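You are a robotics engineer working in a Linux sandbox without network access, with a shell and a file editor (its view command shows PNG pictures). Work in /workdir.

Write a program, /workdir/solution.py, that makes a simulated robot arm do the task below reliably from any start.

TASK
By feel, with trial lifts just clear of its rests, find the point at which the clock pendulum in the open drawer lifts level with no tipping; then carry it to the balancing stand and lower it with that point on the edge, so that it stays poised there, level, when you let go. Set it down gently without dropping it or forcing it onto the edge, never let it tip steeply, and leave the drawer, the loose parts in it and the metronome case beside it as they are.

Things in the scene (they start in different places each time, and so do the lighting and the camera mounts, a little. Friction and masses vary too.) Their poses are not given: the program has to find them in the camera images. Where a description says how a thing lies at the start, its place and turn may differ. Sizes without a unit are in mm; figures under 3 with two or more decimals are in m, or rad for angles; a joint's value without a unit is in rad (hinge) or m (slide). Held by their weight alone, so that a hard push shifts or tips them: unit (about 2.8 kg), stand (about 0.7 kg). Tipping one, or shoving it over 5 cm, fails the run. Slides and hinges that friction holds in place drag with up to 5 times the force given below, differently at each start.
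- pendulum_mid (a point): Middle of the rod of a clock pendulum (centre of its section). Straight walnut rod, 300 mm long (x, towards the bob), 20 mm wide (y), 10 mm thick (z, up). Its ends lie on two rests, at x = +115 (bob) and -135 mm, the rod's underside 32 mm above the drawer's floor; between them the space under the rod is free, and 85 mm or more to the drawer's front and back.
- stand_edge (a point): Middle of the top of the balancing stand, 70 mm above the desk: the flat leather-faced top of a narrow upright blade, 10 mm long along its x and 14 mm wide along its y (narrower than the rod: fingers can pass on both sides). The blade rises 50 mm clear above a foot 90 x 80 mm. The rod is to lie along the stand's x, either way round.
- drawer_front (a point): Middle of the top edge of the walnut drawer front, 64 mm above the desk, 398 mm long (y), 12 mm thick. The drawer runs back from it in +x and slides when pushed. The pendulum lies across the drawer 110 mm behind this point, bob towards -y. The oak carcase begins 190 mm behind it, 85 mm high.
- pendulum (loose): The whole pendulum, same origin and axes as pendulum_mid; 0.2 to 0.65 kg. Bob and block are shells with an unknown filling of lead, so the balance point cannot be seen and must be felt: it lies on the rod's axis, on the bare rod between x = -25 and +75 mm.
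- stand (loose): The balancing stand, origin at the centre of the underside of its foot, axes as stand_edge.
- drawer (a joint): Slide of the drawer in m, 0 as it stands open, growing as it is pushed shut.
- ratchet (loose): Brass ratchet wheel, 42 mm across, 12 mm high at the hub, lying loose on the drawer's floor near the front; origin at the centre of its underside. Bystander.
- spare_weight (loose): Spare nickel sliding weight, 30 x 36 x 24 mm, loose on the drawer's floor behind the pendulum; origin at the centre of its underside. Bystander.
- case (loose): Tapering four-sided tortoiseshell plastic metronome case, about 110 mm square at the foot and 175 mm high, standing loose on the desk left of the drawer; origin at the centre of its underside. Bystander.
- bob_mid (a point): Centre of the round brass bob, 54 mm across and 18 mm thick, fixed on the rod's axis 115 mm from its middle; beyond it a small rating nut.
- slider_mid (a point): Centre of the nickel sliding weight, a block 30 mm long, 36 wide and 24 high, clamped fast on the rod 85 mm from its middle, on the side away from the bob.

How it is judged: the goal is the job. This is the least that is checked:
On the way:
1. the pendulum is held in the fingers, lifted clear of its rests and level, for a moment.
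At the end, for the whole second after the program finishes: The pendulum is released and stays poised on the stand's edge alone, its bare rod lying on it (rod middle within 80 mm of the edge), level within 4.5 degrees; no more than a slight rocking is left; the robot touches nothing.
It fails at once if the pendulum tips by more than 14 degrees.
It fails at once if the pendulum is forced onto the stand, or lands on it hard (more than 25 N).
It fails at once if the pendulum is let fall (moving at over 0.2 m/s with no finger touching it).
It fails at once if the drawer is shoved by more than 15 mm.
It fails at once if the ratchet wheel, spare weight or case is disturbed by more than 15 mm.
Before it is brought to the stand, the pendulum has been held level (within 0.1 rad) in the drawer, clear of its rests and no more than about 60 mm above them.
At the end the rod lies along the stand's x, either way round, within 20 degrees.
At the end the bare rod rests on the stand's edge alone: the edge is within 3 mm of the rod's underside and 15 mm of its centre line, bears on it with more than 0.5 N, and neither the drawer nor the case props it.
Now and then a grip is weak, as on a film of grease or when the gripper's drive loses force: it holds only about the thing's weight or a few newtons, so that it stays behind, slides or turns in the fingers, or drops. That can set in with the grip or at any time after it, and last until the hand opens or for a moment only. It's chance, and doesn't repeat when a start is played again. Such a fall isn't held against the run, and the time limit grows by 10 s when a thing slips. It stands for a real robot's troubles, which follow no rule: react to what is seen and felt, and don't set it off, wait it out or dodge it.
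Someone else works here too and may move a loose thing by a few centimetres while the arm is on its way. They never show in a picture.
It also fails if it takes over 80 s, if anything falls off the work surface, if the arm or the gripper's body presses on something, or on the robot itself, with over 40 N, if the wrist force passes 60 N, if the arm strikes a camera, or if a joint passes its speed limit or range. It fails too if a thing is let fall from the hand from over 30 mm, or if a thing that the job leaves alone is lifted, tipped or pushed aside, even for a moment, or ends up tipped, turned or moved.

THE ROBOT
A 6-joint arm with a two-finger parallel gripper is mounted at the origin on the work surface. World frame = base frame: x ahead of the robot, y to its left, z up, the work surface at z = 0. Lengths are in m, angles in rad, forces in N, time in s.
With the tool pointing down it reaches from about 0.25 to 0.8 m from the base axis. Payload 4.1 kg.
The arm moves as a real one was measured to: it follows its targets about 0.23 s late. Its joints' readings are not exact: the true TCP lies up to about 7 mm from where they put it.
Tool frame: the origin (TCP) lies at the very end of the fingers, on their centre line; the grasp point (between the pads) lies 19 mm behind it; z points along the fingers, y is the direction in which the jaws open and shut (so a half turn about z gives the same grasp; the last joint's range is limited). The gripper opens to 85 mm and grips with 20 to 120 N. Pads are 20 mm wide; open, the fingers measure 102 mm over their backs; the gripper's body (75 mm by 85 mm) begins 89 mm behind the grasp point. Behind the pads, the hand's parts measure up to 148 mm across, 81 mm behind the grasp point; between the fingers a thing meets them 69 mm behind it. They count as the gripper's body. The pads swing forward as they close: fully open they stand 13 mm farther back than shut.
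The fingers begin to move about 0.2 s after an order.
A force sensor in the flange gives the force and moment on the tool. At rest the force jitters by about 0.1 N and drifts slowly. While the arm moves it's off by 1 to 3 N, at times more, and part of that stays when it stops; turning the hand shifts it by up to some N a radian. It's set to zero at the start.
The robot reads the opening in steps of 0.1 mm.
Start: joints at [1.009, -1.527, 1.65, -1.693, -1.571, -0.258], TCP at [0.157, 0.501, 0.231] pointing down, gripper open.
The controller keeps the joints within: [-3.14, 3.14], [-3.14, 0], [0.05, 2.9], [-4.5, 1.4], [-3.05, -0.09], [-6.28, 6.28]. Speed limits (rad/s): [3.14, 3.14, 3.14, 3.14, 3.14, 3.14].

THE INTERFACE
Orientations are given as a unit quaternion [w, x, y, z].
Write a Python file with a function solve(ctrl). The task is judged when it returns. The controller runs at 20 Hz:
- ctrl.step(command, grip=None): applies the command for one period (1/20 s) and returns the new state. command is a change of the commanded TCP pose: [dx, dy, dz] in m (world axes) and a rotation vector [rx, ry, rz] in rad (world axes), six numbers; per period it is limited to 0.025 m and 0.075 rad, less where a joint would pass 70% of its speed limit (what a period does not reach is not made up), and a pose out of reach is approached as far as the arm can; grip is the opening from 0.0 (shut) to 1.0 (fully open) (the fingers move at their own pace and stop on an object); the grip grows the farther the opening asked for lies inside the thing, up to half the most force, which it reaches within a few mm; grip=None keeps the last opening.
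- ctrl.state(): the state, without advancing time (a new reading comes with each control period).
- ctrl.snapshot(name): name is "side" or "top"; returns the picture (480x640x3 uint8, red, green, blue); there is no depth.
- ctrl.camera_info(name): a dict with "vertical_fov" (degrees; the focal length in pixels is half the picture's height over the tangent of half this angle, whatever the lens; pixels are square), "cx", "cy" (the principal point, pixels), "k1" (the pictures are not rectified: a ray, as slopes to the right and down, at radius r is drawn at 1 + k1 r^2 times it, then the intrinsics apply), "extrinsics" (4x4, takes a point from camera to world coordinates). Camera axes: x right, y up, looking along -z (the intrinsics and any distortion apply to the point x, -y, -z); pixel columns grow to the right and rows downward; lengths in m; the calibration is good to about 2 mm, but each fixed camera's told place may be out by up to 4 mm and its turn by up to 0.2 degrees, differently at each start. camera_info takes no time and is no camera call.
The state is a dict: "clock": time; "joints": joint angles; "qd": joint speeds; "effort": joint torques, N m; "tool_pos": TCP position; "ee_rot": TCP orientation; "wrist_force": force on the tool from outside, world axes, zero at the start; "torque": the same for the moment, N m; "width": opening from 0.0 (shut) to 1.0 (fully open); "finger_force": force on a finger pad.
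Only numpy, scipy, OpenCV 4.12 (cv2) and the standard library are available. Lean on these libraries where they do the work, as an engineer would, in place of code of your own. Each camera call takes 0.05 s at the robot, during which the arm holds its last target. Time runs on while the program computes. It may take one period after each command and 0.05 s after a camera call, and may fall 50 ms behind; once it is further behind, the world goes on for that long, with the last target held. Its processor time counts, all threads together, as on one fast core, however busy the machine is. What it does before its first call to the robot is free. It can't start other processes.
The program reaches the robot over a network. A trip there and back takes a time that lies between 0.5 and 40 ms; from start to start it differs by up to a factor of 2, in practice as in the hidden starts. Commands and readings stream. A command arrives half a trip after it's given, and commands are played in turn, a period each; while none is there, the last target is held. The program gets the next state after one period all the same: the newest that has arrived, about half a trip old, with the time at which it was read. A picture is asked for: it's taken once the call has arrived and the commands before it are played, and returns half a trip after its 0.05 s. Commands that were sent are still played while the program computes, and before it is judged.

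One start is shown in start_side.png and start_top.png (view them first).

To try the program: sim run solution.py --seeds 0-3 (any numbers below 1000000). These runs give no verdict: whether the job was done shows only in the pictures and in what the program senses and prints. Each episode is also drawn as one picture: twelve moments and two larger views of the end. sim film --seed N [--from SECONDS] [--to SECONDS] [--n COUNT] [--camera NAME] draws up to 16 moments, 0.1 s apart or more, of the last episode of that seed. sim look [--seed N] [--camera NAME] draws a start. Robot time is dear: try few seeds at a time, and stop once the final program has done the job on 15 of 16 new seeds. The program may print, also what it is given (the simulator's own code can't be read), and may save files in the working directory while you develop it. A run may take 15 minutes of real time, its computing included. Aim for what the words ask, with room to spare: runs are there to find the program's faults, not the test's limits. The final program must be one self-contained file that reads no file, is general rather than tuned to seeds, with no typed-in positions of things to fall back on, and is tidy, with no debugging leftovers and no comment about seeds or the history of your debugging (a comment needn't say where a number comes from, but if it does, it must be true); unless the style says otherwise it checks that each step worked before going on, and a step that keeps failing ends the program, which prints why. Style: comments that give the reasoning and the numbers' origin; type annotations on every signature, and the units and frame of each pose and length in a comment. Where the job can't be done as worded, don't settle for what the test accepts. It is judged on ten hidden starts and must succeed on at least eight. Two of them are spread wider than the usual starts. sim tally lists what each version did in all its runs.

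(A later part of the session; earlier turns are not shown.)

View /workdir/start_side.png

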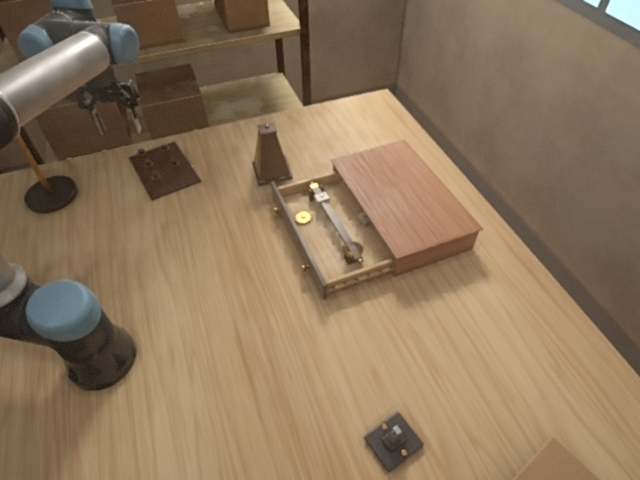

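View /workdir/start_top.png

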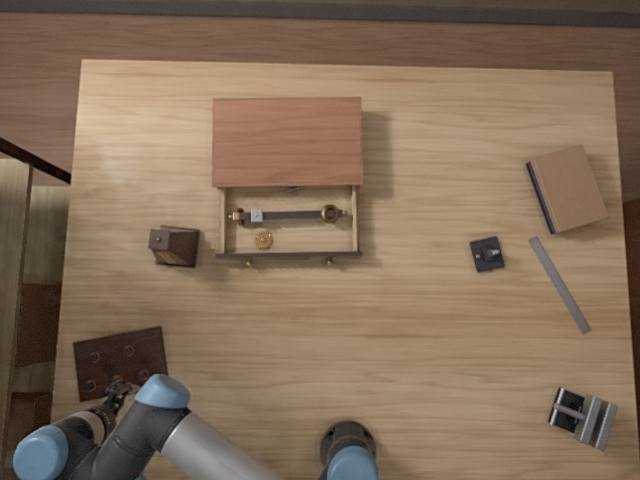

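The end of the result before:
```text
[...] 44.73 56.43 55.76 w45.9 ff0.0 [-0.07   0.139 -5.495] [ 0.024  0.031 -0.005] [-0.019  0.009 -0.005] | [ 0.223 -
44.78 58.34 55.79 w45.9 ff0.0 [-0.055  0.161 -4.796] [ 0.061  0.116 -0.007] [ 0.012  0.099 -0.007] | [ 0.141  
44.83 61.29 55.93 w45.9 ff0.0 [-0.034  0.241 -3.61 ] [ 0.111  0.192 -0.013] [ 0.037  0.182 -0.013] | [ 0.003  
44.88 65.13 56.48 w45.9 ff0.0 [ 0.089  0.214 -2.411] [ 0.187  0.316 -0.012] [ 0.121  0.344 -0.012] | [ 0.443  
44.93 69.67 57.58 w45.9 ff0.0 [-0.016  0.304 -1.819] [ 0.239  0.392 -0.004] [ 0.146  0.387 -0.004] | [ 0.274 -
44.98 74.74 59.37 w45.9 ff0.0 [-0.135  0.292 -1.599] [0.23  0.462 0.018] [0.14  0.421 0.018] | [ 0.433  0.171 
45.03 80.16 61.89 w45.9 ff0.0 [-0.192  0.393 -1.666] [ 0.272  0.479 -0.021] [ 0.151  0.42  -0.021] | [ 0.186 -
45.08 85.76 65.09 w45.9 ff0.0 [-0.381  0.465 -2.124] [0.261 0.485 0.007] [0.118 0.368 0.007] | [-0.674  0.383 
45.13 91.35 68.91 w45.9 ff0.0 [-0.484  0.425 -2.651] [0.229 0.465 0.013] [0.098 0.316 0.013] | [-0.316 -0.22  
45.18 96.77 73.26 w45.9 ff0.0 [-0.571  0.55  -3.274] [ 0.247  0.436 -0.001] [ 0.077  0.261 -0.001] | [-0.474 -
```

```bash
cd /workdir; cp solution.py x1.py; python3 - <<'E'
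s=open("x1.py").read()
s=s.replace('''        rims = [self.touch(shifted(arm.target, along=-base), 0.006)]
''','''        self.touch(shifted(arm.target, along=-base), 0.006)
        for p in (6,4,3,1,0,-1,-2,-3,-4,-6): self.touch(altered(shifted(arm.target,up=0.0003),PITCH,np.radians(p-.3)),0.006)
        raise Setback("x")
''')
open("x1.py","w").write(s)
E
cp logs/1.pk logs/101.pk; SRC=x1.py ./go.sh 1 | grep touch
cat > g.py <<'E'
import pickle,glob,numpy as np
import solution as S
np.set_printoptions(precision=3,suppress=True,linewidth=220)
A=[];b=[];segs=[]
for f in glob.glob("logs/*.pk"):
    log,_=pickle.load(open(f,"rb"))
    qd=np.array([l["qd"] for l in log]); ok=np.array([np.abs(qd[max(0,i-5):i+3]).max()<.004 and log[i]["finger_force"]==0 for i in range(len(log))])
    idx=np.nonzero(ok)[0]
    for g in np.split(idx,np.nonzero(np.diff(idx)>1)[0]+1):
        if len(g)<1: continue
        q=np.mean([log[i]["joints"] for i in g],0); e=np.mean([log[i]["effort"] for i in g],0); fr=S.link_frames(q)
        A.append(np.array([S.jacobian(fr,k)[2] for k in (2,3,5,6)]).T); b.append(e); segs.append((f,len(g),fr[6,:3,3]))
A=np.array(A);b=np.array(b)
w=np.r_[np.linalg.lstsq(A[...,:3].reshape(-1,3),(b-7.5*A[...,3]).ravel(),rcond=None)[0],7.5];print(w)
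for s,a,e in zip(segs,A,b): print(*s,e-a@w)
log,_=pickle.load(open("logs/1.pk","rb"))
qd=np.array([l["qd"] for l in log])
for i in range(600,len(log)-5):
    if np.abs(qd[i-12:i+1]).max()<.004 and log[i]["tool_pos"][2]<log[i]["cmd"][2]-.0003 and log[i+1]["cmd"][2]<log[i]["cmd"][2]-1e-5:
        l=log[i]; fr=S.link_frames(l["joints"]); a=np.array([S.jacobian(fr,k)[2] for k in (2,3,5,6)]).T
        print(fr[6,:3,2],np.mean([x["effort"] for x in log[i-8:i]],0)-a@(w+[0,0,.25,5.25]))
E
python3 g.py
```

```text
     32.3 s  touch z 55.69 pitch 2.0 rel [-4.95 -5.45] abs [-296.12  455.67] F [-0.92  0.64  6.85]
     35.6 s  touch z 56.11 pitch 2.0 rel [-3.09  1.56] abs [-304.24  462.63] F [-1.3   0.94  6.7 ]
     39.2 s  touch z 56.06 pitch 5.7 rel [ 2.57 -1.3 ] abs [-298.55  459.75] F [-1.45  0.82  6.46]
     42.8 s  touch z 56.08 pitch 3.7 rel [ 1.11 -1.45] abs [-300.03  459.62] F [-1.33  0.89  6.7 ]
     46.1 s  touch z 56.10 pitch 2.7 rel [-1.29  0.47] abs [-302.43  461.53] F [-1.32  0.93  6.71]
     49.6 s  touch z 56.13 pitch 0.7 rel [-2.19 -0.19] abs [-303.36  460.9 ] F [-1.12  0.98  6.95]
     53.0 s  touch z 56.18 pitch -0.3 rel [-4.04 -1.18] abs [-305.21  459.9 ] F [-0.99  0.9   6.82]
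     56.5 s  touch z 56.25 pitch -1.3 rel [-5.35  0.88] abs [-306.53  461.96] F [-0.98  0.99  6.8 ]
     60.0 s  touch z 56.36 pitch -2.3 rel [-8.34  1.14] abs [-309.52  462.19] F [-0.84  0.9   6.21]
     63.4 s  touch z 56.45 pitch -3.3 rel [-5.58  1.45] abs [-306.76  462.49] F [-0.73  0.95  6.  ]
     66.8 s  touch z 56.55 pitch -4.3 rel [-7.   -0.47] abs [-308.19  460.57] F [-0.66  0.95  5.99]
     70.2 s  touch z 56.74 pitch -6.3 rel [-7.46  1.17] abs [-308.66  462.19] F [-0.49  0.92  5.6 ]
[54.766 27.423 17.551  7.5  ]
logs/1.pk 1 [0.158 0.5   0.231] [-0.009 -0.239  0.005 -0.017 -0.01   0.035]
logs/1.pk 2 [0.553 0.222 0.068] [-0.003 -0.032  0.062 -0.033  0.016 -0.002]
logs/1.pk 31 [0.553 0.222 0.032] [-0.002  0.01   0.079 -0.013 -0.003  0.001]
logs/1.pk 17 [0.559 0.203 0.032] [-0.002  0.013  0.088 -0.009 -0.002 -0.005]
logs/0.pk 1 [0.158 0.5   0.231] [-0.02  -0.253 -0.019 -0.004 -0.001  0.007]
logs/0.pk 1 [0.547 0.172 0.068] [-0.006 -0.041  0.065 -0.013 -0.029  0.03 ]
logs/0.pk 37 [0.547 0.172 0.032] [ 0.001 -0.013  0.084 -0.006 -0.006  0.001]
logs/0.pk 3 [0.547 0.172 0.032] [0.001 0.003 0.08  0.01  0.006 0.014]
logs/0.pk 19 [0.547 0.151 0.032] [ 0.005 -0.009  0.09  -0.01  -0.002  0.002]
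logs/0.pk 8 [ 0.456 -0.337  0.056] [-0.005 -0.033  0.08  -0.006  0.001  0.001]
logs/101.pk 1 [0.158 0.5   0.231] [-0.009 -0.239  0.005 -0.017 -0.01   0.035]
logs/101.pk 1 [0.553 0.222 0.068] [ 0.008 -0.021  0.05  -0.011  0.003  0.013]
logs/101.pk 32 [0.553 0.222 0.032] [-0.     0.005  0.084 -0.011 -0.007  0.006]
logs/101.pk 16 [0.559 0.203 0.032] [-0.009  0.01   0.084 -0.006  0.     0.   ]
logs/101.pk 8 [ 0.47  -0.292  0.056] [-0.    -0.055  0.086 -0.003 -0.003 -0.008]
logs/3.pk 2 [0.158 0.5   0.231] [-0.022 -0.244 -0.003  0.001 -0.001  0.015]
logs/3.pk 36 [0.645 0.095 0.032] [ 0.004  0.062  0.068 -0.006 -0.002  0.001]
logs/3.pk 3 [0.645 0.095 0.032] [ 0.015  0.058  0.059 -0.013 -0.008 -0.008]
logs/3.pk 17 [0.638 0.077 0.032] [-0.002  0.065  0.078 -0.01   0.004  0.003]
[ 0.031  0.016 -0.999] [-0.014 -0.059  0.115 -0.003 -0.03  -0.006]
[ 0.031  0.016 -0.999] [-0.011 -0.055  0.118 -0.001 -0.03  -0.006]
[ 0.089  0.042 -0.995] [-0.005 -0.056  0.096  0.019 -0.064  0.007]
[ 0.089  0.042 -0.995] [-0.005 -0.057  0.093  0.018 -0.064  0.005]
[ 0.058  0.028 -0.998] [-0.004 -0.051  0.103  0.014 -0.044  0.005]
[ 0.058  0.028 -0.998] [-0.    -0.05   0.102  0.009 -0.043  0.004]
[ 0.042  0.021 -0.999] [-0.001 -0.072  0.095  0.008 -0.032 -0.005]
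[ 0.042  0.021 -0.999] [ 0.    -0.071  0.093  0.009 -0.031 -0.003]
[ 0.01   0.006 -1.   ] [-0.007 -0.061  0.094  0.007 -0.015  0.001]
[ 0.01   0.006 -1.   ] [-0.006 -0.061  0.098  0.006 -0.012 -0.001]
[-0.006 -0.001 -1.   ] [-0.003 -0.059  0.098 -0.009 -0.002 -0.004]
[-0.006 -0.001 -1.   ] [-0.003 -0.055  0.099 -0.009 -0.005 -0.002]
[-0.022 -0.008 -1.   ] [-0.002 -0.074  0.082 -0.012 -0.001  0.004]
[-0.021 -0.009 -1.   ] [-0.001 -0.073  0.081 -0.014 -0.001  0.003]
[-0.037 -0.016 -0.999] [ 0.002 -0.062  0.079 -0.018  0.018 -0.007]
[-0.037 -0.016 -0.999] [ 0.003 -0.061  0.079 -0.018  0.02  -0.01 ]
[-0.053 -0.023 -0.998] [ 0.003 -0.064  0.082 -0.021  0.026  0.006]
[-0.053 -0.023 -0.998] [ 0.003 -0.065  0.081 -0.018  0.027  0.006]
[-0.069 -0.03  -0.997] [-0.007 -0.073  0.065 -0.02   0.044 -0.003]
[-0.069 -0.03  -0.997] [-0.004 -0.07   0.065 -0.02   0.043 -0.001]
[-0.101 -0.045 -0.994] [-0.001 -0.087  0.063 -0.037  0.06   0.005]
[-0.101 -0.045 -0.994] [-0.001 -0.092  0.066 -0.037  0.06   0.004]
```

```bash
cd /workdir; cat > p2.py <<'E'
from ed import *
rep("PROBE_PITCH = np.radians(2.0)  # lifts one rim of the edge 0.35 mm clear of the rod\nPROBE_FORCE = 7.0  # N; enough to place a contact within about 1 mm, far below the 25 N limit\n",
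"PROBE_PITCH = np.radians(3.0)  # 1 mm along the rod then shows as 0.1 mm between two touch heights\nPROBE_FORCE = 4.0  # N; about the pendulum's own weight\nCONTACT_STIFFNESS = 35e3  # N/m of leather and pads together, measured by pressing\n")
rep("    def __init__(self, ctrl: Any, name: str, frames: Array) -> None:\n","    def __init__(self, ctrl: Any, name: str, frames: Array) -> None:\n")
rep('np.asarray(info["extrinsics"])','np.array(info["extrinsics"], float)')
between("def misfit(","def refine(",'''def draw(view: View, model: Sequence[Part], pose: Array, pixels: Array) -> Array:
    """The share of each pixel (columns) taken by the ground and by each part (rows)."""
    layers = np.ones((1, len(pixels)))
    rotation = turn(pose)
    for part in model:
        cover = coverage(pixels, view.project(part.corners @ rotation.T + pose[:3]))
        layers = np.vstack([layers * (1 - cover), cover])
    return layers


def tint_match(view: View, model: Sequence[Part], pose: Array) -> float:
    """Correlation of the picture with the model drawn in its typical tints."""
    rows, columns = view.pixels_near(model, pose)
    if len(rows) < 100:
        return 0.0
    drawn = draw(view, model, pose, np.c_[columns, rows])[1:].T @ [part.tint for part in model]
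    seen = view.chroma[rows, columns]
    return float(np.corrcoef((drawn - drawn.mean(axis=0)).ravel(), (seen - seen.mean(axis=0)).ravel())[0, 1])


def misfit(view: View, model: Sequence[Part], pose: Array, pixels: Array, colours: Array) -> Array:
    """Pixel colours less a drawing of the model, each part and the ground in its best colour."""
    layers = draw(view, model, pose, pixels)
    paint = np.linalg.solve(layers @ layers.T + 1e-3 * np.eye(len(layers)), layers @ colours)
    return (colours - layers.T @ paint).ravel()


''')
rep('''# ------------------------------------------------------------------------------------ job
''','''def see_stand(view: View) -> Optional[Array]:
    """The stand's pose as one camera sees it, or None if it has no open view of it."""
    rough, score = search(view, STAND, 0.010, np.radians(np.arange(-90, 90, 7.5)))
    if score < 0.35:
        return None
    # The foot is nearly square, so both quarter turns are fitted and the screws decide.
    starts = [np.array([*rough[:2], 0.0, rough[YAW] + quarter, 0.0]) for quarter in (0.0, np.pi / 2)]
    pose, quality = max((refine([view], STAND, start, [X, Y, YAW]) for start in starts), key=lambda fit: fit[1])
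    return pose if quality > 0.55 and view.visible_share(STAND, pose) > 0.8 else None  # true fits: 0.6 and more


def see_pendulum(top: View, side: View) -> Array:
    """The pendulum's pose wherever it lies, flat or leaning."""
    rough, score = search(top, PENDULUM, REST_HEIGHT, np.radians(np.arange(0, 360, 5)))
    if score < 0.35:
        raise Setback(f"the pendulum is not to be seen (best match {score:.2f})")
    flat, _ = refine([top], PENDULUM, rough, [X, Y, YAW])
    # From above, slider and bob are each known only up to a ray. The side view picks their heights.
    camera = top.extrinsics[:3, 3]
    rays = place(np.array([[-0.085, 0, 0], [0.115, 0, 0]]), flat) - camera
    poses = []
    for heights in product(np.arange(0.010, 0.111, 0.014), repeat=2):
        slider, bob = camera + rays * ((np.array(heights) - camera[2]) / rays[:, 2])[:, None]
        axis = (bob - slider) / np.linalg.norm(bob - slider)
        poses.append(np.r_[slider + 0.085 * axis, np.arctan2(axis[1], axis[0]), -np.arcsin(axis[2])])
    start = max(poses, key=lambda pose: tint_match(side, PENDULUM, pose))
    return refine([top, side], PENDULUM, start, [X, Y, Z, YAW, PITCH])[0]


# ------------------------------------------------------------------------------------ job
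''')
rep("from typing import","from itertools import product\nfrom typing import")
save()
E
python3 p2.py; cat > t8.py <<'E'
import pickle,time,numpy as np
import solution as S
from vis import load
S.cv2.setNumThreads(1)
np.set_printoptions(precision=1,suppress=True,linewidth=220)
class C:
    def __init__(s,d): s.d=d
    def camera_info(s,n): return s.d[n+"_info"]
    def snapshot(s,n): return s.d[n][0]
u=np.array([1e3,1e3,1e3,57.3,57.3]); R=[]
def go(vs,first):
    t=time.process_time(); st=[S.see_stand(v) for v in first]; gap=(st[1]-st[0])[:2]
    vs[0].extrinsics[:2,3]+=gap/2; vs[1].extrinsics[:2,3]-=gap/2
    t1=time.process_time(); p=S.see_pendulum(*vs); print(p*u,gap*1e3,[round(S.tint_match(v,S.PENDULUM,p),2) for v in vs],round(t1-t,2),round(time.process_time()-t1,2)); return p*u
for s in range(20):
    d=load(s); fr=S.link_frames(d["state"]["joints"]); vs=[S.View(C(d),n,fr) for n in("top","side")]
    R.append(go(vs,vs))
print(np.mean(R,0),np.std(R,0))
for f in (0,101):
    _,pics=pickle.load(open(f"logs/{f}.pk","rb"))
    mk=lambda x:S.View(C({x[0]:[x[1]],x[0]+"_info":x[2]}),x[0],S.link_frames(x[3]["joints"]))
    go([mk(x) for x in pics[-2:]],[mk(x) for x in pics[:2]])
E
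python3 t8.py
```

```text
[548.9 195.7  42.  -89.9   7.6] [-4.5 -2.2] [0.84, 0.58] 0.49 0.95
[547.7 245.8  42.2 -69.9   7.2] [ 4.9 -8.4] [0.77, 0.64] 0.83 1.04
[ 534.4   89.3   53.9 -118.6    1.2] [2.6 4.2] [0.78, 0.69] 0.78 0.97
[ 653.2  117.6   53.8 -110.8    1.6] [-0.4  1.3] [0.79, 0.7] 0.8 1.08
[ 611.1  104.6   56.7 -101.5    1.4] [-1.5 -5.9] [0.85, 0.71] 0.79 1.04
[516.8 179.3  45.1 -95.3   7.2] [0.9 0.2] [0.78, 0.61] 0.81 1.19
[541.6 116.7  57.6 -88.    2.2] [3.1 4.1] [0.85, 0.65] 0.83 1.16
[ 580.3  110.3   54.4 -116.5    0.9] [-2.7  2.6] [0.77, 0.7] 0.78 1.04
[643.1 141.5  50.8 -81.6   1.3] [-0.3  0.5] [0.79, 0.69] 0.76 1.03
[675.5  85.   52.9 -71.6   0.3] [-6.8 -0.1] [0.83, 0.56] 0.87 1.15
[ 610.2  200.8   59.2 -107.2    1.3] [-4.1  2.4] [0.83, 0.69] 0.81 1.08
[544.9  52.9  53.4 -88.2   2.7] [5.7 0.8] [0.82, 0.71] 0.84 1.24
[586.  115.   54.6 -88.    0.8] [ 0.9 -0.8] [0.78, 0.64] 0.79 1.23
[652.8  75.   61.4 -93.5  -1.5] [-8.9 -4.4] [0.85, 0.52] 0.81 1.49
[562.7 -21.9  55.8 -72.5   0.1] [ 0.3 -4.9] [0.77, 0.55] 0.81 1.29
[ 573.   272.5   42.7 -102.9    6.8] [-2.5 -2.6] [0.82, 0.58] 0.8 1.06
[683.9 153.7  56.6 -75.7   0.2] [ 4.6 -1. ] [0.78, 0.43] 0.83 1.26
[653.1  55.8  54.5 -89.5   0.9] [ 4.1 -5.5] [0.84, 0.71] 0.78 0.98
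[581.6 183.3  57.1 -77.5   1.2] [-1.4 -1. ] [0.81, 0.51] 0.8 1.58
[541.1 265.3  43.4 -88.    6.2] [-4.7 -2.7] [0.86, 0.63] 0.82 1.23
[592.1 136.9  52.4 -91.3   2.5] [50.8 73.9  5.8 14.2  2.7]
[ 497.2 -320.3   72.9 -160.6    2.1] [-4.5 -2.2] [0.73, 0.76] 0.71 1.33
[ 504.6 -270.9   74.  -155.2    1.7] [ 4.9 -8.4] [0.68, 0.68] 0.8 1.25
```

```bash
cd /workdir; cat > t9.py <<'E'
import pickle,time,numpy as np,cv2
import solution as S
from solution import Part,box,disc
from vis import load
S.cv2.setNumThreads(1)
np.set_printoptions(precision=1,suppress=True,linewidth=220)
class C:
    def __init__(s,d): s.d=d
    def camera_info(s,n): return s.d[n+"_info"]
    def snapshot(s,n): return s.d[n][0]
u=np.array([1e3,1e3,1e3,57.3,57.3]); sets=[]
def reg(vs,first):
    st=[S.see_stand(v) for v in first]; gap=(st[1]-st[0])[:2]
    vs[0].extrinsics[:2,3]+=gap/2; vs[1].extrinsics[:2,3]-=gap/2
    p=S.see_pendulum(*vs); p[4]=0; return vs,p
for s in range(10):
    d=load(s); fr=S.link_frames(d["state"]["joints"]); vs=[S.View(C(d),n,fr) for n in("top","side")]
    sets.append(reg(vs,vs)); sets[-1][1][2]=.051
for f in (0,101):
    _,pics=pickle.load(open(f"logs/{f}.pk","rb"))
    mk=lambda x:S.View(C({x[0]:[x[1]],x[0]+"_info":x[2]}),x[0],S.link_frames(x[3]["joints"]))
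    sets.append(reg([mk(x) for x in pics[-2:]],[mk(x) for x in pics[:2]])); sets[-1][1][2]=.075
rod,bob,bc,sl,cap=S.PENDULUM
top=Part(box((-.1,-.07),(-.018,.018),(.012,)),(.4,-.05)); T=lambda p:Part(p,(0,0))
V={"base":S.PENDULUM,"sltop":(rod,bob,bc,sl,top,cap),
"b9":(rod,bob,T(disc(.115,0,.013,(.009,))),sl,top,cap),
"ring":(rod,T(disc(.115,0,.0275,(-.003,.003))),T(disc(.115,0,.021,(.009,))),T(disc(.115,0,.013,(.009,))),sl,top,cap),
"captop":(rod,bob,T(disc(.115,0,.013,(.009,))),sl,top,cap,T(box((-.152,-.134),(-.011,.011),(.007,)))),}
for n,m in V.items():
    R=np.array([np.r_[(lambda r:np.r_[(r[0]-p)*u,r[1]*100])(S.refine(vs,m,p,[0,1,2,3,4]))] for vs,p in sets])
    print(n,"z",R[:,2],"pitch",R[:,4],"q",R[:,5].mean())
ims=[]
for vs,p in sets[-2:]:
    for v in vs:
        c=v.project(p[:3]); z=6; M=np.array([[z,0,z*(70-c[0])],[0,z,z*(75-c[1])]])
        im=cv2.warpAffine(np.clip(v.rgb*1.3,0,255).astype(np.uint8),M,(840,900),flags=cv2.INTER_CUBIC)
        ims.append(im[...,::-1])
cv2.imwrite("a.png",np.hstack(ims[:2]))
E
python3 t9.py
```

View /workdir/a.png

```text
base z [ 4.3 -0.8  2.9  2.7  5.6  7.4  6.5  3.4 -0.2  0.4 -2.  -1. ] pitch [1.2 0.8 1.2 1.6 1.4 0.9 2.2 0.9 1.3 1.1 2.2 1.7] q 53.45240292670413
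sltop z [ 0.4 -2.4 -0.6 -1.9  0.9  3.5  0.9 -0.2 -3.   1.1 -3.1 -2. ] pitch [-0.2 -0.1  0.   0.1  0.  -0.4 -0.1 -0.6  0.   0.6  1.6  1. ] q 57.13770914654117
b9 z [-0.2 -3.  -1.1 -2.9  0.3  2.7  0.6 -0.7 -3.3  1.  -3.4 -2.2] pitch [ 0.2  0.4  0.3  0.8  0.4  0.1  0.1 -0.2  0.3  0.6  1.8  1.1] q 57.22662011844216
ring z [ 1.4 -7.3 -0.5 -1.1  1.   2.7  1.7  1.  -2.8  1.5 -3.2 -1.9] pitch [-0.8  3.8 -0.  -0.2  0.1  0.2 -0.7 -1.5  0.   0.3  1.7  0.9] q 57.91258319781207
captop z [-0.5 -2.4 -1.5 -3.   0.3  3.9  0.7 -0.5 -3.7  0.8 -3.5 -2.4] pitch [-0.7 -0.8 -0.6 -0.6 -0.5 -1.3 -0.3 -0.9 -0.3  0.2  1.3  0.6] q 58.89016369809509
```

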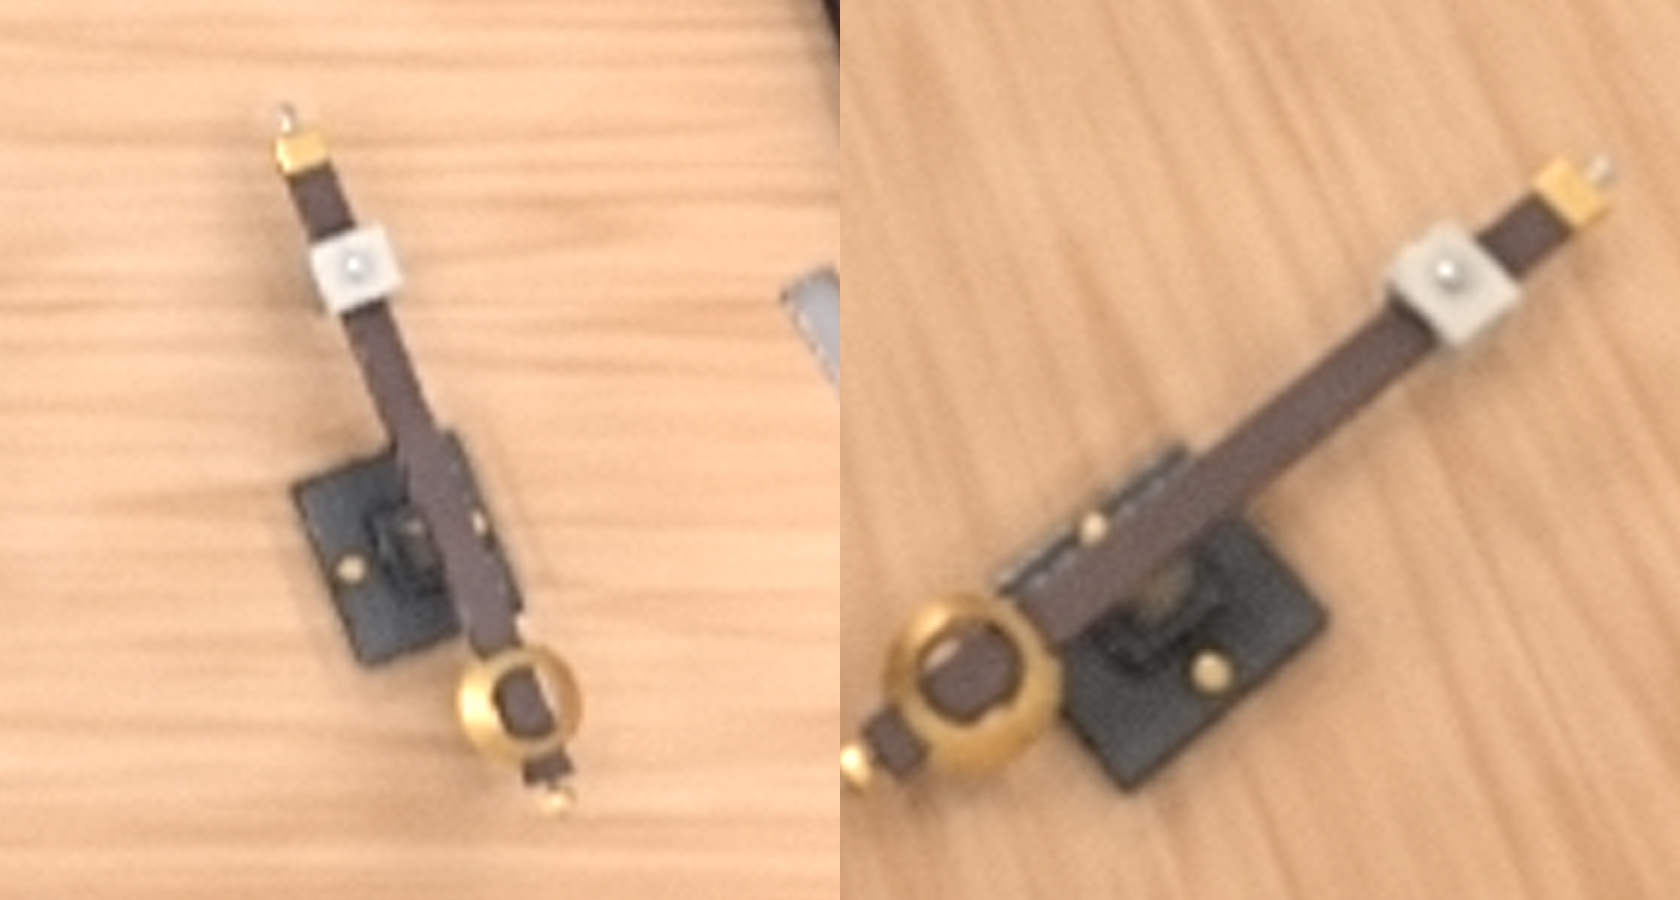

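```bash
cd /workdir; cat > p3.py <<'E'
from ed import *
import ed
rep("  # slider\n","  # slider\n    Part(box((-0.100, -0.070), (-0.018, 0.018), (0.012,)), (0.4, -0.05)),  # its brighter top face\n")
rep("PROBE_FORCE = 4.0  # N; about","PROBE_FORCE = 5.0  # N; about")
rep('''def turn(pose''','''class StandLost(Setback):
    """The stand is not where it was thought to be; the grip is not in doubt."""


def turn(pose''')
rep('''    rough, score = search(top, PENDULUM, REST_HEIGHT, np.radians(np.arange(0, 360, 5)))
    if score < 0.35:
        raise Setback(f"the pendulum is not to be seen (best match {score:.2f})")
    flat, _ = refine([top], PENDULUM, rough, [X, Y, YAW])
''','')
rep('''def see_pendulum(top: View, side: View) -> Array:
    """The pendulum's pose wherever it lies, flat or leaning."""
''','''def see_pendulum(top: View) -> Array:
    """The pendulum's pose as the top camera sees it, supposing that it is at the height of its rests."""
    rough, score = search(top, PENDULUM, REST_HEIGHT, np.radians(np.arange(0, 360, 5)))
    if score < 0.35:  # in open view it scores about 0.6 or more
        raise Setback(f"the pendulum is not to be seen (best match {score:.2f})")
    return refine([top], PENDULUM, rough, [X, Y, YAW])[0]


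def triangulate_pendulum(top: View, side: View, flat: Array) -> Array:
    """The true pose of a fallen pendulum, lying or leaning, that looks like `flat` from above."""
''')
i=ed.s.index("@dataclass(frozen=True)\nclass Touch")
ed.s=ed.s[:i]+'''@dataclass(frozen=True)
class Touch:
    """A light press of the held pendulum, or of a fingertip, on the stand."""
    height: float  # TCP z as read, less the give of the contact
    contact: Array  # m from the TCP, along and across the rod; from the moment, so good to about 2 mm


class Job:
    """The steps of the task, and what they have learnt so far."""

    def __init__(self, ctrl: Any) -> None:
        self.ctrl = ctrl
        self.arm = Arm(ctrl)
        self.lookout = self.arm.target.copy()  # from the start pose the arm hides nothing
        self.camera_gap = np.zeros(2)  # world x, y of a point seen from the side less from the top
        self.stand_cameras = 1  # 2 if the side camera too has the stand in its picture
        self.rests: Optional[Array] = None  # the pendulum's pose when first seen
        self.balance = float(np.mean(BALANCE_RANGE))  # pendulum x of the balance point
        self.grip = self.balance  # pendulum x of the fingers
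        self.rod_rise = GRASP_DEPTH  # m from the TCP up to the held rod's axis
        self.picked_at = self.lookout  # hand pose at which the present grip was taken
        self.weight = 0.0  # N
        self.empty: list[Array] = []  # load readings of the empty hand, the latest last
        self.stiffness = 12e3  # N/m of the arm, vertically; measured anew at the stand

    def say(self, message: str) -> None:
        """Report progress."""
        print(f"{self.arm.state['clock']:5.1f} s  {message}")

    # Looking

    def look(self) -> list[View]:
        """Top and side view, each camera shifted by half their disagreement."""
        views = [View(self.ctrl, name, self.arm.frames) for name in ("top", "side")]
        views[0].extrinsics[:2, 3] += self.camera_gap / 2
        views[1].extrinsics[:2, 3] -= self.camera_gap / 2
        return views

    def register_cameras(self) -> None:
        """Make the cameras agree at the stand, whose height is known."""
        top, side = (see_stand(view) for view in self.look())
        if top is not None and side is not None and np.linalg.norm((side - top)[:2]) < 0.025:
            self.camera_gap, self.stand_cameras = (side - top)[:2], 2

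    def find_stand(self, views: list[View]) -> Array:
        """The stand's pose, from whichever camera has an open view of it."""
        for view in views[self.stand_cameras - 1::-1]:
            pose = see_stand(view)
            if pose is not None:
                return pose
        raise StandLost("the stand is not to be seen")

    def find_pendulum(self, views: list[View]) -> tuple[Array, bool]:
        """The pendulum's pose, and whether it is on its rests."""
        pose = see_pendulum(views[0])
        if self.rests is None:
            self.rests = pose
        along, across = np.abs(in_heading(pose - self.rests, self.rests[YAW]))
        if along < 0.015 and across < 0.010 and abs(wrap(pose[YAW] - self.rests[YAW])) < 0.06:
            return pose, True
        return triangulate_pendulum(*views, pose), False

    # Taking hold

    def reach_for_pendulum(self) -> None:
        """Bring the open fingers down either side of the rod, at the best known balance point."""
        arm = self.arm
        arm.step(opening=OPENING)
        views = self.look()
        pose, on_rests = self.find_pendulum(views)
        self.say(f"pendulum at {np.round(pose[:3] * 1e3)} mm, pitched {np.degrees(pose[PITCH]):.0f} degrees")
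        self.grip = min(self.balance, GRIP_LIMIT)
        rod_height = place(np.array([self.grip, 0.0, 0.0]), pose)[Z]
        hand = np.r_[place(np.array([self.grip, 0.0, -GRASP_DEPTH]), pose), arm.nearest_yaw(pose[YAW]), pose[PITCH]]
        arm.move(altered(hand, Z, TRAVEL_HEIGHT), 0.5)
        arm.move(altered(hand, Z, rod_height + 0.016), 0.3)
        arm.settle()
        alike = likeness(views, self.look(), PENDULUM, pose)
        self.say(f"DBG alike {alike:.2f}")
        if alike < 0.6:  # undisturbed it is 0.9 or so
            raise Setback("the pendulum has been moved")
        # Under a fallen pendulum the fingertips will meet the ground, so they go slower.
        if arm.descend(hand[Z], 0.022 if on_rests else 0.012, arm.hold(0.1), 3.0):
            if arm.position[Z] > rod_height - 0.006:
                raise Setback("a finger met something on the way down to the rod")
            arm.move(shifted(arm.target, up=0.004), 0.03)  # the pads swing forward as they close
        self.rod_rise = rod_height - arm.target[Z]

    def tare_empty_hand(self) -> None:
        """Take the load reading against which the pendulum is weighed."""
        self.arm.settle()
        self.empty.append(self.arm.hold(self.averaging_time()))

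    def averaging_time(self) -> float:
        """Seconds of readings that place the balance point to about 1 mm; a light pendulum needs more."""
        return float(np.clip(12.0 / self.weight ** 2, 0.5, 1.5)) if self.weight else 0.4

    def centre_on_rod(self) -> None:
        """Close until one pad feels the rod and centre the hand on it, so that gripping shoves nothing."""
        arm = self.arm
        self.tare_empty_hand()
        for opening in np.arange(OPENING, ROD_WIDTH - 0.002, -0.001):
            arm.step(opening=max(opening, ROD_WIDTH + 0.001))
            push = in_heading(arm.wrench(arm.load - self.empty[-1], (0, 1)), arm.target[YAW])[1]
            if abs(push) > 0.3:  # N; a sixth of the lightest pendulum's weight, which friction will hold
                arm.hold(0.25)  # the fingers stop 0.2 s late
                arm.move(shifted(arm.target, across=np.copysign(arm.opening - ROD_WIDTH, push) / 2), 0.03)
                arm.hold(0.2)
                self.say(f"DBG centred {np.copysign(arm.opening - ROD_WIDTH, push) / 2*1e3:.1f}")
                return

    def rod_between_pads(self) -> bool:
        """Whether the opening is the rod's; under the full grip it reads 3 to 4 mm less."""
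        return ROD_WIDTH - 0.007 < self.arm.opening < ROD_WIDTH + 0.003

    def ease_open(self, seconds: float, opening: float) -> None:
        """Fade the grip, so that the pads' friction lets the rod settle without rocking; then open (m).

        The pads draw back about 0.4 mm as they unload, and the arm goes down by as much.
        """
        steps = round(seconds / PERIOD)
        for gap in np.linspace(ROD_WIDTH - 0.0035, ROD_WIDTH + 0.0005, steps):
            self.arm.step(shifted(self.arm.target, up=-0.0004 / steps), gap)
        self.arm.hold(0.3, opening)

    def set_back(self) -> None:
        """Lower the pendulum to where it was picked up and let go.

        The descent is guarded: a rod that has slid down in the fingers arrives early.
        """
        self.arm.descend(self.picked_at[Z], 0.009, self.empty[-1], 2.0)
        self.ease_open(0.25, ROD_WIDTH + 0.012)

    def feel_balance(self) -> None:
        """Make trial lifts until the pendulum hangs from its balance point; it stays in the hand."""
        arm = self.arm
        self.picked_at = arm.target.copy()
        for _ in range(5):
            arm.hold(0.35, opening=0.0)
            if not self.rod_between_pads():
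                raise Setback(f"the fingers closed to {arm.opening * 1e3:.0f} mm, not on the rod")
            arm.move(shifted(self.picked_at, up=TRIAL_LIFT), 0.03)
            arm.settle()
            # A weight pulls straight down, so only Fz, Mx and My are solved for.
            wrench = arm.wrench(arm.hold(self.averaging_time()) - self.empty[-1], (2, 3, 4))
            weight, shift = -wrench[2], 0.0
            if not self.rod_between_pads():
                raise Setback("the pendulum slipped out of the fingers")
            if weight < 0.85 * max(LIGHTEST, self.weight):
                self.say(f"trial lift: only {weight:.1f} N came up; gripping again")
            else:
                offset = (in_heading(wrench[3:], arm.target[YAW])[1] / weight
                          - self.rod_rise * np.sin(arm.target[PITCH])) / np.cos(arm.target[PITCH])
                self.say(f"trial lift at x = {self.grip * 1e3:.0f} mm: {weight:.2f} N, "
                         f"balance point {offset * 1e3:+.1f} mm off")
                confirmed = weight < 1.15 * self.weight  # a lone first lift may have left an end lying
                self.weight, self.balance = weight, self.grip + offset
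                shift = np.clip(self.balance, BALANCE_RANGE[0] - 0.010, GRIP_LIMIT) - self.grip
                if abs(shift) < BALANCED and confirmed:
                    return
            self.set_back()
            self.picked_at = np.r_[place(np.array([shift, 0.0, 0.0]), self.picked_at), self.picked_at[YAW:]]
            self.grip += shift
            arm.move(self.picked_at, 0.08)
            self.tare_empty_hand()
        raise Setback("five trial lifts found no balance point")

    # Carrying

    def clearance(self, hand: Array) -> float:
        """Least distance (m), seen from above, between the drawer unit and the pendulum poised at `hand`."""
        rod = np.linspace([-0.165, 0.0, 0.0], [0.165, 0.0, 0.0], 34)  # with the nut and hook on its ends
        outline = np.vstack([part.corners for part in PENDULUM] + [rod]) - [self.balance, 0.0, 0.0]
        points = in_heading(place(outline, hand) - self.rests[:3], self.rests[YAW])
        return float(np.maximum(UNIT_BOX[0] - points, points - UNIT_BOX[1]).max(axis=1).min())

    def pose_over(self, stand: Array) -> Array:
        """Hand pose over the edge, the way round that keeps the pendulum clear of the drawer unit."""
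        options = []
        for way, skew in product((0.0, np.pi), np.radians([0, -5, 5, -10, 10])):
            hand = np.array([*stand[:2], CARRY_HEIGHT, self.arm.nearest_yaw(stand[YAW] + way + skew), 0.0])
            # 20 mm of room comes first, then lying square on the edge, then a short turn.
            cost = (100 * max(0.020 - self.clearance(hand), 0.0) + abs(skew)
                    + 0.01 * abs(hand[YAW] - self.arm.target[YAW]))
            options.append((cost, hand))
        return shifted(min(options, key=lambda option: option[0])[1], along=self.grip - self.balance)

    def carry(self, goal: Array, speed: float, turn_from: float = 0.0) -> None:
        """Move with the pendulum, stopping at once if it leaves the fingers."""
        for pose in self.arm.path(goal, speed, turn_from):
            self.arm.step(pose)
            if not self.rod_between_pads():
                raise Setback("the pendulum slipped out of the fingers")

    def bring_to_stand(self) -> None:
        """Carry the pendulum over the stand and line it up so that the fingers straddle the blade."""
        arm = self.arm
        before = self.look()
        stand = self.find_stand(before)
        self.carry(altered(arm.target, Z, max(CARRY_HEIGHT, arm.target[Z] + 0.03)), 0.14)
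        # The turn starts late, when the long end has drawn away from the metronome case.
        self.carry(self.pose_over(stand), 0.35, turn_from=0.25)
        self.carry(altered(arm.target, Z, EDGE_HEIGHT + 0.009), 0.08)
        arm.settle()
        # Rod and stand in the same pictures share the cameras' errors, and the arm's do not enter.
        views = self.look()[:self.stand_cameras]
        expected = shifted(np.r_[arm.position, arm.target[YAW:]], along=-self.grip, up=self.rod_rise)
        rod, quality = refine(views, PENDULUM, expected, [X, Y])
        for view in views:
            view.mask_thing(PENDULUM, rod)
        alike = likeness(before, views, STAND, stand)
        self.say(f"DBG alike {alike:.2f} clear {self.clearance(arm.target):.3f} skew {np.degrees(wrap(2*(arm.target[YAW]-stand[YAW]))/2):.0f} inhand {in_heading(stand - shifted(rod, along=self.balance), rod[YAW]) * 1e3} q {quality:.2f} stand {stand[:2]*1e3} cams {self.stand_cameras}")
        if alike < 0.8:  # undisturbed it is above 0.9
            raise StandLost("the stand has been moved")
        across = in_heading(stand - rod, rod[YAW])[1]
        # The first touch is made 10 mm further from the bob, which may lie close to the balance point.
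        start = shifted(arm.target, along=PROBE_BASE, across=across if quality > 0.3 and abs(across) < 0.015 else 0.0)
        self.carry(altered(start, PITCH, PROBE_PITCH), 0.05)

    # Feeling for the edge

    def touch(self, start: Array, floor: float, force: float, stay: bool = False) -> Touch:
        """From a hand pose go down, at most to TCP z `floor`, press with `force`, and lift off or `stay`."""
        arm = self.arm
        self.carry(start, 0.04)
        arm.settle()
        tare = arm.hold(0.25)
        # With the arm's lag, contact peaks at about 1.5 N per mm/s.
        if not (arm.descend(floor + 0.013, 0.007, tare, 1.5, wait=0.0) or arm.descend(floor, 0.003, tare, 1.0)):
            raise StandLost("the rod found no edge to rest on")
        arm.step(shifted(arm.target, up=(self.weight - force) / self.stiffness))
        arm.hold(0.25)
        wrenches, heights = [], []
        for _ in range(7):
            wrenches.append(arm.wrench(arm.load - tare))
            heights.append(arm.position[Z])
            # A tenth of the error per period is well damped with the arm's lag of five periods.
            arm.step(shifted(arm.target, up=0.1 * (wrenches[-1][2] - force) / self.stiffness))
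        (fx, fy, fz, mx, my, _), height = np.mean(wrenches, axis=0), float(np.mean(heights))
        if not stay:
            self.carry(altered(arm.target, Z, height + 0.0015), 0.02)
        if fz < force / 2:
            raise Setback("the rod gives way in the fingers")
        # The contact is where the force's line of action crosses the height of the edge.
        rise = EDGE_HEIGHT - height
        contact = in_heading(np.array([rise * fx - my, rise * fy + mx]) / fz, start[YAW])
        self.say(f"DBG touch z {(height + fz / CONTACT_STIFFNESS)*1e3:.2f} pitch {np.degrees(start[PITCH]):.1f} rel {contact*1e3} F {fz:.1f}")
        return Touch(height + fz / CONTACT_STIFFNESS, contact)

    def probe(self, along: float, pitch: float) -> Touch:
        """Touch again from just above the edge, moved along the rod (m) and at a new pitch."""
        start = altered(shifted(self.arm.target, along=along), PITCH, pitch)
        start[Z] += abs(along * self.arm.target[PITCH]) / 2 + 0.005 * abs(pitch - self.arm.target[PITCH]) / 2
        return self.touch(start, start[Z] - 0.008, PROBE_FORCE)

    def first_touch(self) -> Touch:
        """Get the rod onto the edge, stepping sideways whenever a fingertip lands on it instead."""
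        arm = self.arm
        floor = EDGE_HEIGHT + ROD_HALF_HEIGHT - self.rod_rise - 0.009  # 9 mm lower than the rod should meet it
        start = arm.target
        for _ in range(4):
            touch = self.touch(start, floor, PROBE_FORCE)
            if touch.height < EDGE_HEIGHT - 0.007:
                return touch
            touch = self.probe(0.0, PROBE_PITCH)  # a tare from close by places the contact better
            if abs(touch.contact[1]) < 0.007:
                return touch
            # The blade has 6 mm of play between the fingers, so 4 mm steps cannot skip it.
            start = shifted(arm.target, across=np.copysign(0.004, touch.contact[1]))
        raise StandLost("a fingertip keeps landing on the blade")

    def hanging_offset(self) -> float:
        """How far (m) the balance point hangs from the TCP along the rod, by the wrist joints' torques.

        Unlike the sensor's, their zero holds when the hand turns.
        """
        arm = self.arm
        change = (arm.hold(self.averaging_time()) - np.mean(self.empty, axis=0))[3:5]
        model = arm.load_model()[3:5]
        moment = np.linalg.solve(model[:, 3:5], change + self.weight * model[:, 2])
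        return float(in_heading(moment, arm.target[YAW])[1] / self.weight)

    def feel_edge(self) -> tuple[Array, float]:
        """Find the edge's middle under the rod.

        Returns the hand pose with the rod level and its balance point just above that middle,
        and the Touch.height at which the rod will lie on it.
        """
        arm = self.arm
        arm.settle()
        self.stiffness = float(np.clip(self.weight / max(arm.target[Z] - arm.position[Z], 1e-5), 6e3, 25e3))
        first = self.first_touch()
        down = self.probe(-PROBE_BASE, PROBE_PITCH)
        # Two heights on the same rim give the rod's true slope, however it sits in the fingers.
        slope = float(np.arctan2(down.height - first.height, PROBE_BASE))
        level = PROBE_PITCH - slope  # the hand's pitch that has the rod level
        self.say(f"DBG level {np.degrees(level):.2f} k {self.stiffness:.0f}")
        if abs(level) > np.radians(10):
            raise Setback("the rod has turned in the fingers")
        if abs(level) > PROBE_PITCH / 3:
            slope = PROBE_PITCH
            down = self.probe(0.0, level + slope)
        up = self.probe(0.0, level - slope)
        # At equal and opposite slopes the rod meets opposite rims. The two heights are equal
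        # only if the edge's middle is right under the TCP, and differ in proportion otherwise.
        middle = (down.height - up.height) / (2 * np.tan(slope))
        by_moments = (down.contact[0] + up.contact[0]) / 2
        self.carry(altered(arm.target, PITCH, level), 0.04)
        arm.settle()
        hang = self.hanging_offset()
        drawer = self.balance - self.grip + self.rod_rise * np.sin(level)
        self.say(f"DBG mid {middle*1e3:.1f} bymom {by_moments*1e3:.1f} hang {hang*1e3:.1f} drawer {drawer*1e3:.1f} meanz {(down.height + up.height) / 2*1e3:.2f}")
        if abs(middle - by_moments) > 0.006:
            raise Setback("heights and moments disagree about the edge")
        return shifted(arm.target, along=middle - (hang + drawer) / 2), (down.height + up.height) / 2

    def poise(self, hand: Array, height: float) -> None:
        """Hand the weight over to the edge, let go, and withdraw upwards."""
        arm = self.arm
        touch = self.touch(hand, hand[Z] - 0.008, self.weight + 1.0, stay=True)
        self.say(f"DBG final dz {(touch.height - height)*1e3:.2f}")
        self.ease_open(1.0, OPENING)
        arm.hold(0.1)
        arm.move(shifted(arm.target, up=0.06), 0.15)

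    def check_poised(self) -> None:
        """Draw back and look; the pendulum must lie level at the height of the edge."""
        arm = self.arm
        expected = shifted(arm.target * [1, 1, 0, 1, 0], along=-self.grip, up=EDGE_HEIGHT + ROD_HALF_HEIGHT)
        arm.move(altered(shifted(arm.target, up=0.0) + [0, 0.12, 0, 0, 0], Z, TRAVEL_HEIGHT), 0.4)
        arm.hold(0.3)
        views = self.look()
        pose, quality = refine(views, PENDULUM, expected, [X, Y, Z, YAW, PITCH])
        self.say(f"DBG end {(pose-expected)[:3]*1e3} yaw {np.degrees(pose[YAW]-expected[YAW]):.1f} pitch {np.degrees(pose[PITCH]):.1f} q {quality:.2f} tint {[round(tint_match(v, PENDULUM, pose),2) for v in views]} vis {[round(v.visible_share(PENDULUM, pose),2) for v in views]}")

    # Recovering

    def withdraw(self) -> None:
        """Open the empty hand, and go up and back to where the arm hides nothing."""
        arm = self.arm
        arm.hold(0.3, opening=OPENING)
        arm.move(altered(arm.target, Z, TRAVEL_HEIGHT), 0.3)
        arm.move(np.r_[self.lookout[:3], arm.target[YAW], 0.0], 0.55)
        arm.hold(0.3)

    def recover(self, setback: Setback) -> None:
        """Get back to a state from which the task can be taken up again."""
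        arm = self.arm
        arm.hold(0.2)
        if self.rod_between_pads():
            try:
                if arm.target[Z] > self.picked_at[Z] + 1.5 * TRIAL_LIFT:
                    self.carry(altered(arm.target, Z, CARRY_HEIGHT), 0.1)
                    self.carry(altered(self.picked_at, Z, CARRY_HEIGHT), 0.3)
                    if isinstance(setback, StandLost):
                        arm.hold(0.3)
                        return
                    self.carry(shifted(self.picked_at, up=0.025), 0.1)
                    arm.settle()
                self.set_back()
            except Setback as second:
                self.say(f"setback: {second}")
        self.withdraw()

    def run(self) -> None:
        """Do the task, starting over from the step that a setback calls for."""
        self.register_cameras()
        for _ in range(5):
            try:
                if not self.rod_between_pads():
                    self.reach_for_pendulum()
                    self.centre_on_rod()
                    self.feel_balance()
                self.bring_to_stand()
                self.poise(*self.feel_edge())
                self.check_poised()
                self.say("done: the pendulum is poised on the edge")
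                return
            except Setback as setback:
                self.say(f"setback: {setback}")
                self.recover(setback)
        self.say("giving up after five setbacks")


def solve(ctrl: Any) -> None:
    """Entry point."""
    cv2.setNumThreads(1)
    Job(ctrl).run()
'''
rep("PROBE_FORCE = ","PROBE_BASE = 0.010  # m between the two touches that measure the rod's slope\nPROBE_FORCE = ")
between("    def descend(","\n\n# ------------------------------------------------------------------------------"+"--- vision",'''    def descend(self, floor: float, speed: float, tare: Array, force: float, wait: float = 0.35) -> bool:
        """Go straight down to TCP z `floor`; True if pushed up by `force` first.

        The watch lasts `wait` seconds longer than the motion, since the arm follows 0.23 s late.
        On contact the target returns to where the hand is, so the lag adds no more force.
        """
        while self.target[Z] > floor or wait > 0:
            wait -= PERIOD * (self.target[Z] <= floor)
            self.step(altered(self.target, Z, max(floor, self.target[Z] - speed * PERIOD)))
            if self.wrench(self.load - tare)[2] > force:
                self.step(altered(self.target, Z, self.position[Z]))
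                return True
        return False
''')
rep("LINK_WEIGHTS = {2: 55.2, 3: 27.4, 5: 17.6, 6: 7.5}","LINK_WEIGHTS = {2: 54.8, 3: 27.4, 5: 15.4, 6: 9.6}")
save()
E
python3 - <<'E'
import pickle,numpy as np,solution as S
log,_=pickle.load(open("logs/1.pk","rb"))
qd=np.array([l["qd"] for l in log]); A=[];b=[]
for i in range(700,len(log)-5):
    l=log[i]
    if np.abs(qd[i-8:i+1]).max()<.004 and l["tool_pos"][2]<l["cmd"][2]-.0003 and log[i-1]["cmd"][2]==l["cmd"][2]:
        fr=S.link_frames(l["joints"]); a=S.jacobian(fr,6)[2]-S.jacobian(fr,5)[2]
        A+=[[a[3],1,0],[a[4],0,1]]; b+=list(l["effort"][3:5])
x=np.linalg.lstsq(A,b,rcond=None)[0]; print(len(b),x,"D",x[0]-5.52*.289/.308)
E
python3 p3.py; ./go.sh 2 3 4 5
```

```text
116 [ 1.05733303e+01 -3.05083613e+00 -6.75899470e-03] D 5.393849777125137
seed 2: ran (59.08 s, 1.97 s of it while the program computed)
  peaks (forces smoothed over 0.04 s; joint_speed as a share of its limit): {'wrist_N': 7.36, 'joint_speed': 0.34}; upsets: ['stand was moved 19 mm at 25.2 s']
  printed:
      0.8 s  pendulum at [534.  89.  51.] mm, pitched 0 degrees
      5.0 s  DBG alike 0.96
     11.2 s  trial lift at x = 25 mm: 1.80 N, balance point -10.2 mm off
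     17.6 s  trial lift at x = 15 mm: 4.36 N, balance point -3.8 mm off
     22.9 s  trial lift at x = 11 mm: 4.34 N, balance point +0.8 mm off
     27.0 s  DBG alike 0.42 clear 0.028 skew 0 inhand [0.77 1.23] q 0.64 stand [ 566.51 -326.13] cams 2
     27.0 s  setback: the stand has been moved
     33.9 s  DBG alike 0.98 clear 0.039 skew 0 inhand [0.9  0.73] q 0.59 stand [ 583.17 -335.29] cams 2
     41.6 s  DBG touch z 54.73 pitch 3.0 rel [ 2.   -5.75] F 4.7
     44.2 s  DBG touch z 55.50 pitch 3.0 rel [ 5.65 -0.86] F 4.6
     44.2 s  DBG level -1.39 k 8637
     47.1 s  DBG touch z 55.35 pitch 1.6 rel [4.71 4.31] F 4.5
     50.4 s  DBG touch z 54.95 pitch -4.4 rel [ 0.68 -1.29] F 4.6
     52.2 s  DBG mid 3.8 bymom 2.7 hang -7.9 drawer 0.3 meanz 55.15
     54.6 s  DBG touch z 55.04 pitch -1.4 rel [ 0.02 -3.22] F 5.2
     54.6 s  DBG final dz -0.11
     57.5 s  DBG end [  6.7    8.17 -21.85] yaw -1.4 pitch 6.6 q 0.50 tint [0.33, 0.73] vis [0.22, 1.0]
     57.5 s  done: the pendulum is poised on the edge
seed 2 drawn, picture: /workdir/pics/film_30_2.png
1 run
seed 3: ran (43.16 s, 1.69 s of it while the program computed)
  peaks (forces smoothed over 0.04 s; joint_speed as a share of its limit): {'wrist_N': 5.8, 'joint_speed': 0.3}; upsets: ['stand was moved 25 mm at 4.2 s']
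  printed:
      0.7 s  pendulum at [653. 117.  51.] mm, pitched 0 degrees
      5.1 s  DBG alike 0.90
     11.3 s  trial lift at x = 25 mm: 5.18 N, balance point +16.6 mm off
     16.8 s  trial lift at x = 42 mm: 5.18 N, balance point -0.4 mm off
     21.3 s  DBG alike 0.98 clear 0.026 skew 0 inhand [0.48 0.65] q 0.56 stand [ 526.66 -148.67] cams 2
     28.8 s  DBG touch z 55.29 pitch 3.0 rel [ 2.3  -2.17] F 4.9
     31.6 s  DBG touch z 55.88 pitch 3.0 rel [ 2.28 -1.09] F 5.0
     31.6 s  DBG level -0.38 k 11443
     34.7 s  DBG touch z 56.11 pitch -3.8 rel [-5.24 -5.58] F 4.3
     36.3 s  DBG mid -2.0 bymom -1.5 hang -0.9 drawer -0.5 meanz 55.99
     38.7 s  DBG touch z 55.89 pitch -0.4 rel [-2.38 -1.99] F 5.8
     38.7 s  DBG final dz -0.11
     41.6 s  DBG end [-2.16 -8.44 10.69] yaw 4.3 pitch -4.6 q 0.50 tint [0.76, 0.64] vis [0.2, 1.0]
     41.6 s  done: the pendulum is poised on the edge
seed 3 drawn, picture: /workdir/pics/film_31_3.png
1 run
seed 4: ran (49.69 s, 1.57 s of it while the program computed)
  peaks (forces smoothed over 0.04 s; joint_speed as a share of its limit): {'wrist_N': 4.73, 'joint_speed': 0.33}
  printed:
      0.7 s  pendulum at [612. 104.  51.] mm, pitched 0 degrees
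      5.0 s  DBG alike 0.96
      9.8 s  DBG centred 1.5
     11.8 s  trial lift at x = 25 mm: 4.10 N, balance point +8.1 mm off
     17.5 s  trial lift: only 1.0 N came up; gripping again
     23.1 s  trial lift at x = 33 mm: 4.17 N, balance point -0.9 mm off
     27.7 s  DBG alike 0.95 clear 0.029 skew -10 inhand [-4.   1.9] q 0.62 stand [ 587.64 -167.52] cams 2
     35.0 s  DBG touch z 55.86 pitch 3.0 rel [-1.15 -2.31] F 4.5
     37.9 s  DBG touch z 56.46 pitch 3.0 rel [-6.48 -1.56] F 4.6
     37.9 s  DBG level -0.43 k 10164
     40.9 s  DBG touch z 57.17 pitch -3.9 rel [-8.75  3.99] F 4.2
     42.6 s  DBG mid -6.0 bymom -7.6 hang -3.0 drawer -1.0 meanz 56.81
     45.2 s  DBG touch z 56.69 pitch -0.4 rel [-8.29 -1.4 ] F 4.8
     45.2 s  DBG final dz -0.13
     48.1 s  DBG end [-4.66 -1.32  2.79] yaw 0.8 pitch -0.6 q 0.55 tint [0.74, 0.7] vis [0.0, 1.0]
     48.1 s  done: the pendulum is poised on the edge
seed 4 drawn, picture: /workdir/pics/film_32_4.png
1 run
seed 5: ran (42.83 s, 1.7 s of it while the program computed)
  peaks (forces smoothed over 0.04 s; joint_speed as a share of its limit): {'wrist_N': 5.73, 'joint_speed': 0.38}
  printed:
      0.7 s  pendulum at [517. 179.  51.] mm, pitched 0 degrees
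      4.7 s  DBG alike 0.96
      9.6 s  DBG centred 0.5
     11.5 s  trial lift at x = 25 mm: 5.10 N, balance point +1.7 mm off
     16.8 s  trial lift at x = 27 mm: 5.11 N, balance point +0.2 mm off
     21.5 s  DBG alike 0.95 clear 0.304 skew 0 inhand [-2.84  2.93] q 0.68 stand [ 470.87 -362.75] cams 2
     28.6 s  DBG touch z 56.51 pitch 3.0 rel [ 1.92 -5.25] F 4.6
     31.4 s  DBG touch z 57.09 pitch 3.0 rel [-1.47 -2.1 ] F 5.0
     31.4 s  DBG level -0.31 k 9965
     34.4 s  DBG touch z 57.52 pitch -3.6 rel [-10.55   0.48] F 4.3
     35.9 s  DBG mid -3.7 bymom -6.0 hang -1.4 drawer 0.1 meanz 57.31
     38.4 s  DBG touch z 57.19 pitch -0.3 rel [-3.77 -0.19] F 6.1
     38.4 s  DBG final dz -0.11
     41.2 s  DBG end [-1.23  4.92 -7.18] yaw -0.6 pitch 4.0 q 0.54 tint [0.87, 0.76] vis [0.28, 1.0]
     41.2 s  done: the pendulum is poised on the edge
seed 5 drawn, picture: /workdir/pics/film_33_5.png
1 run
```

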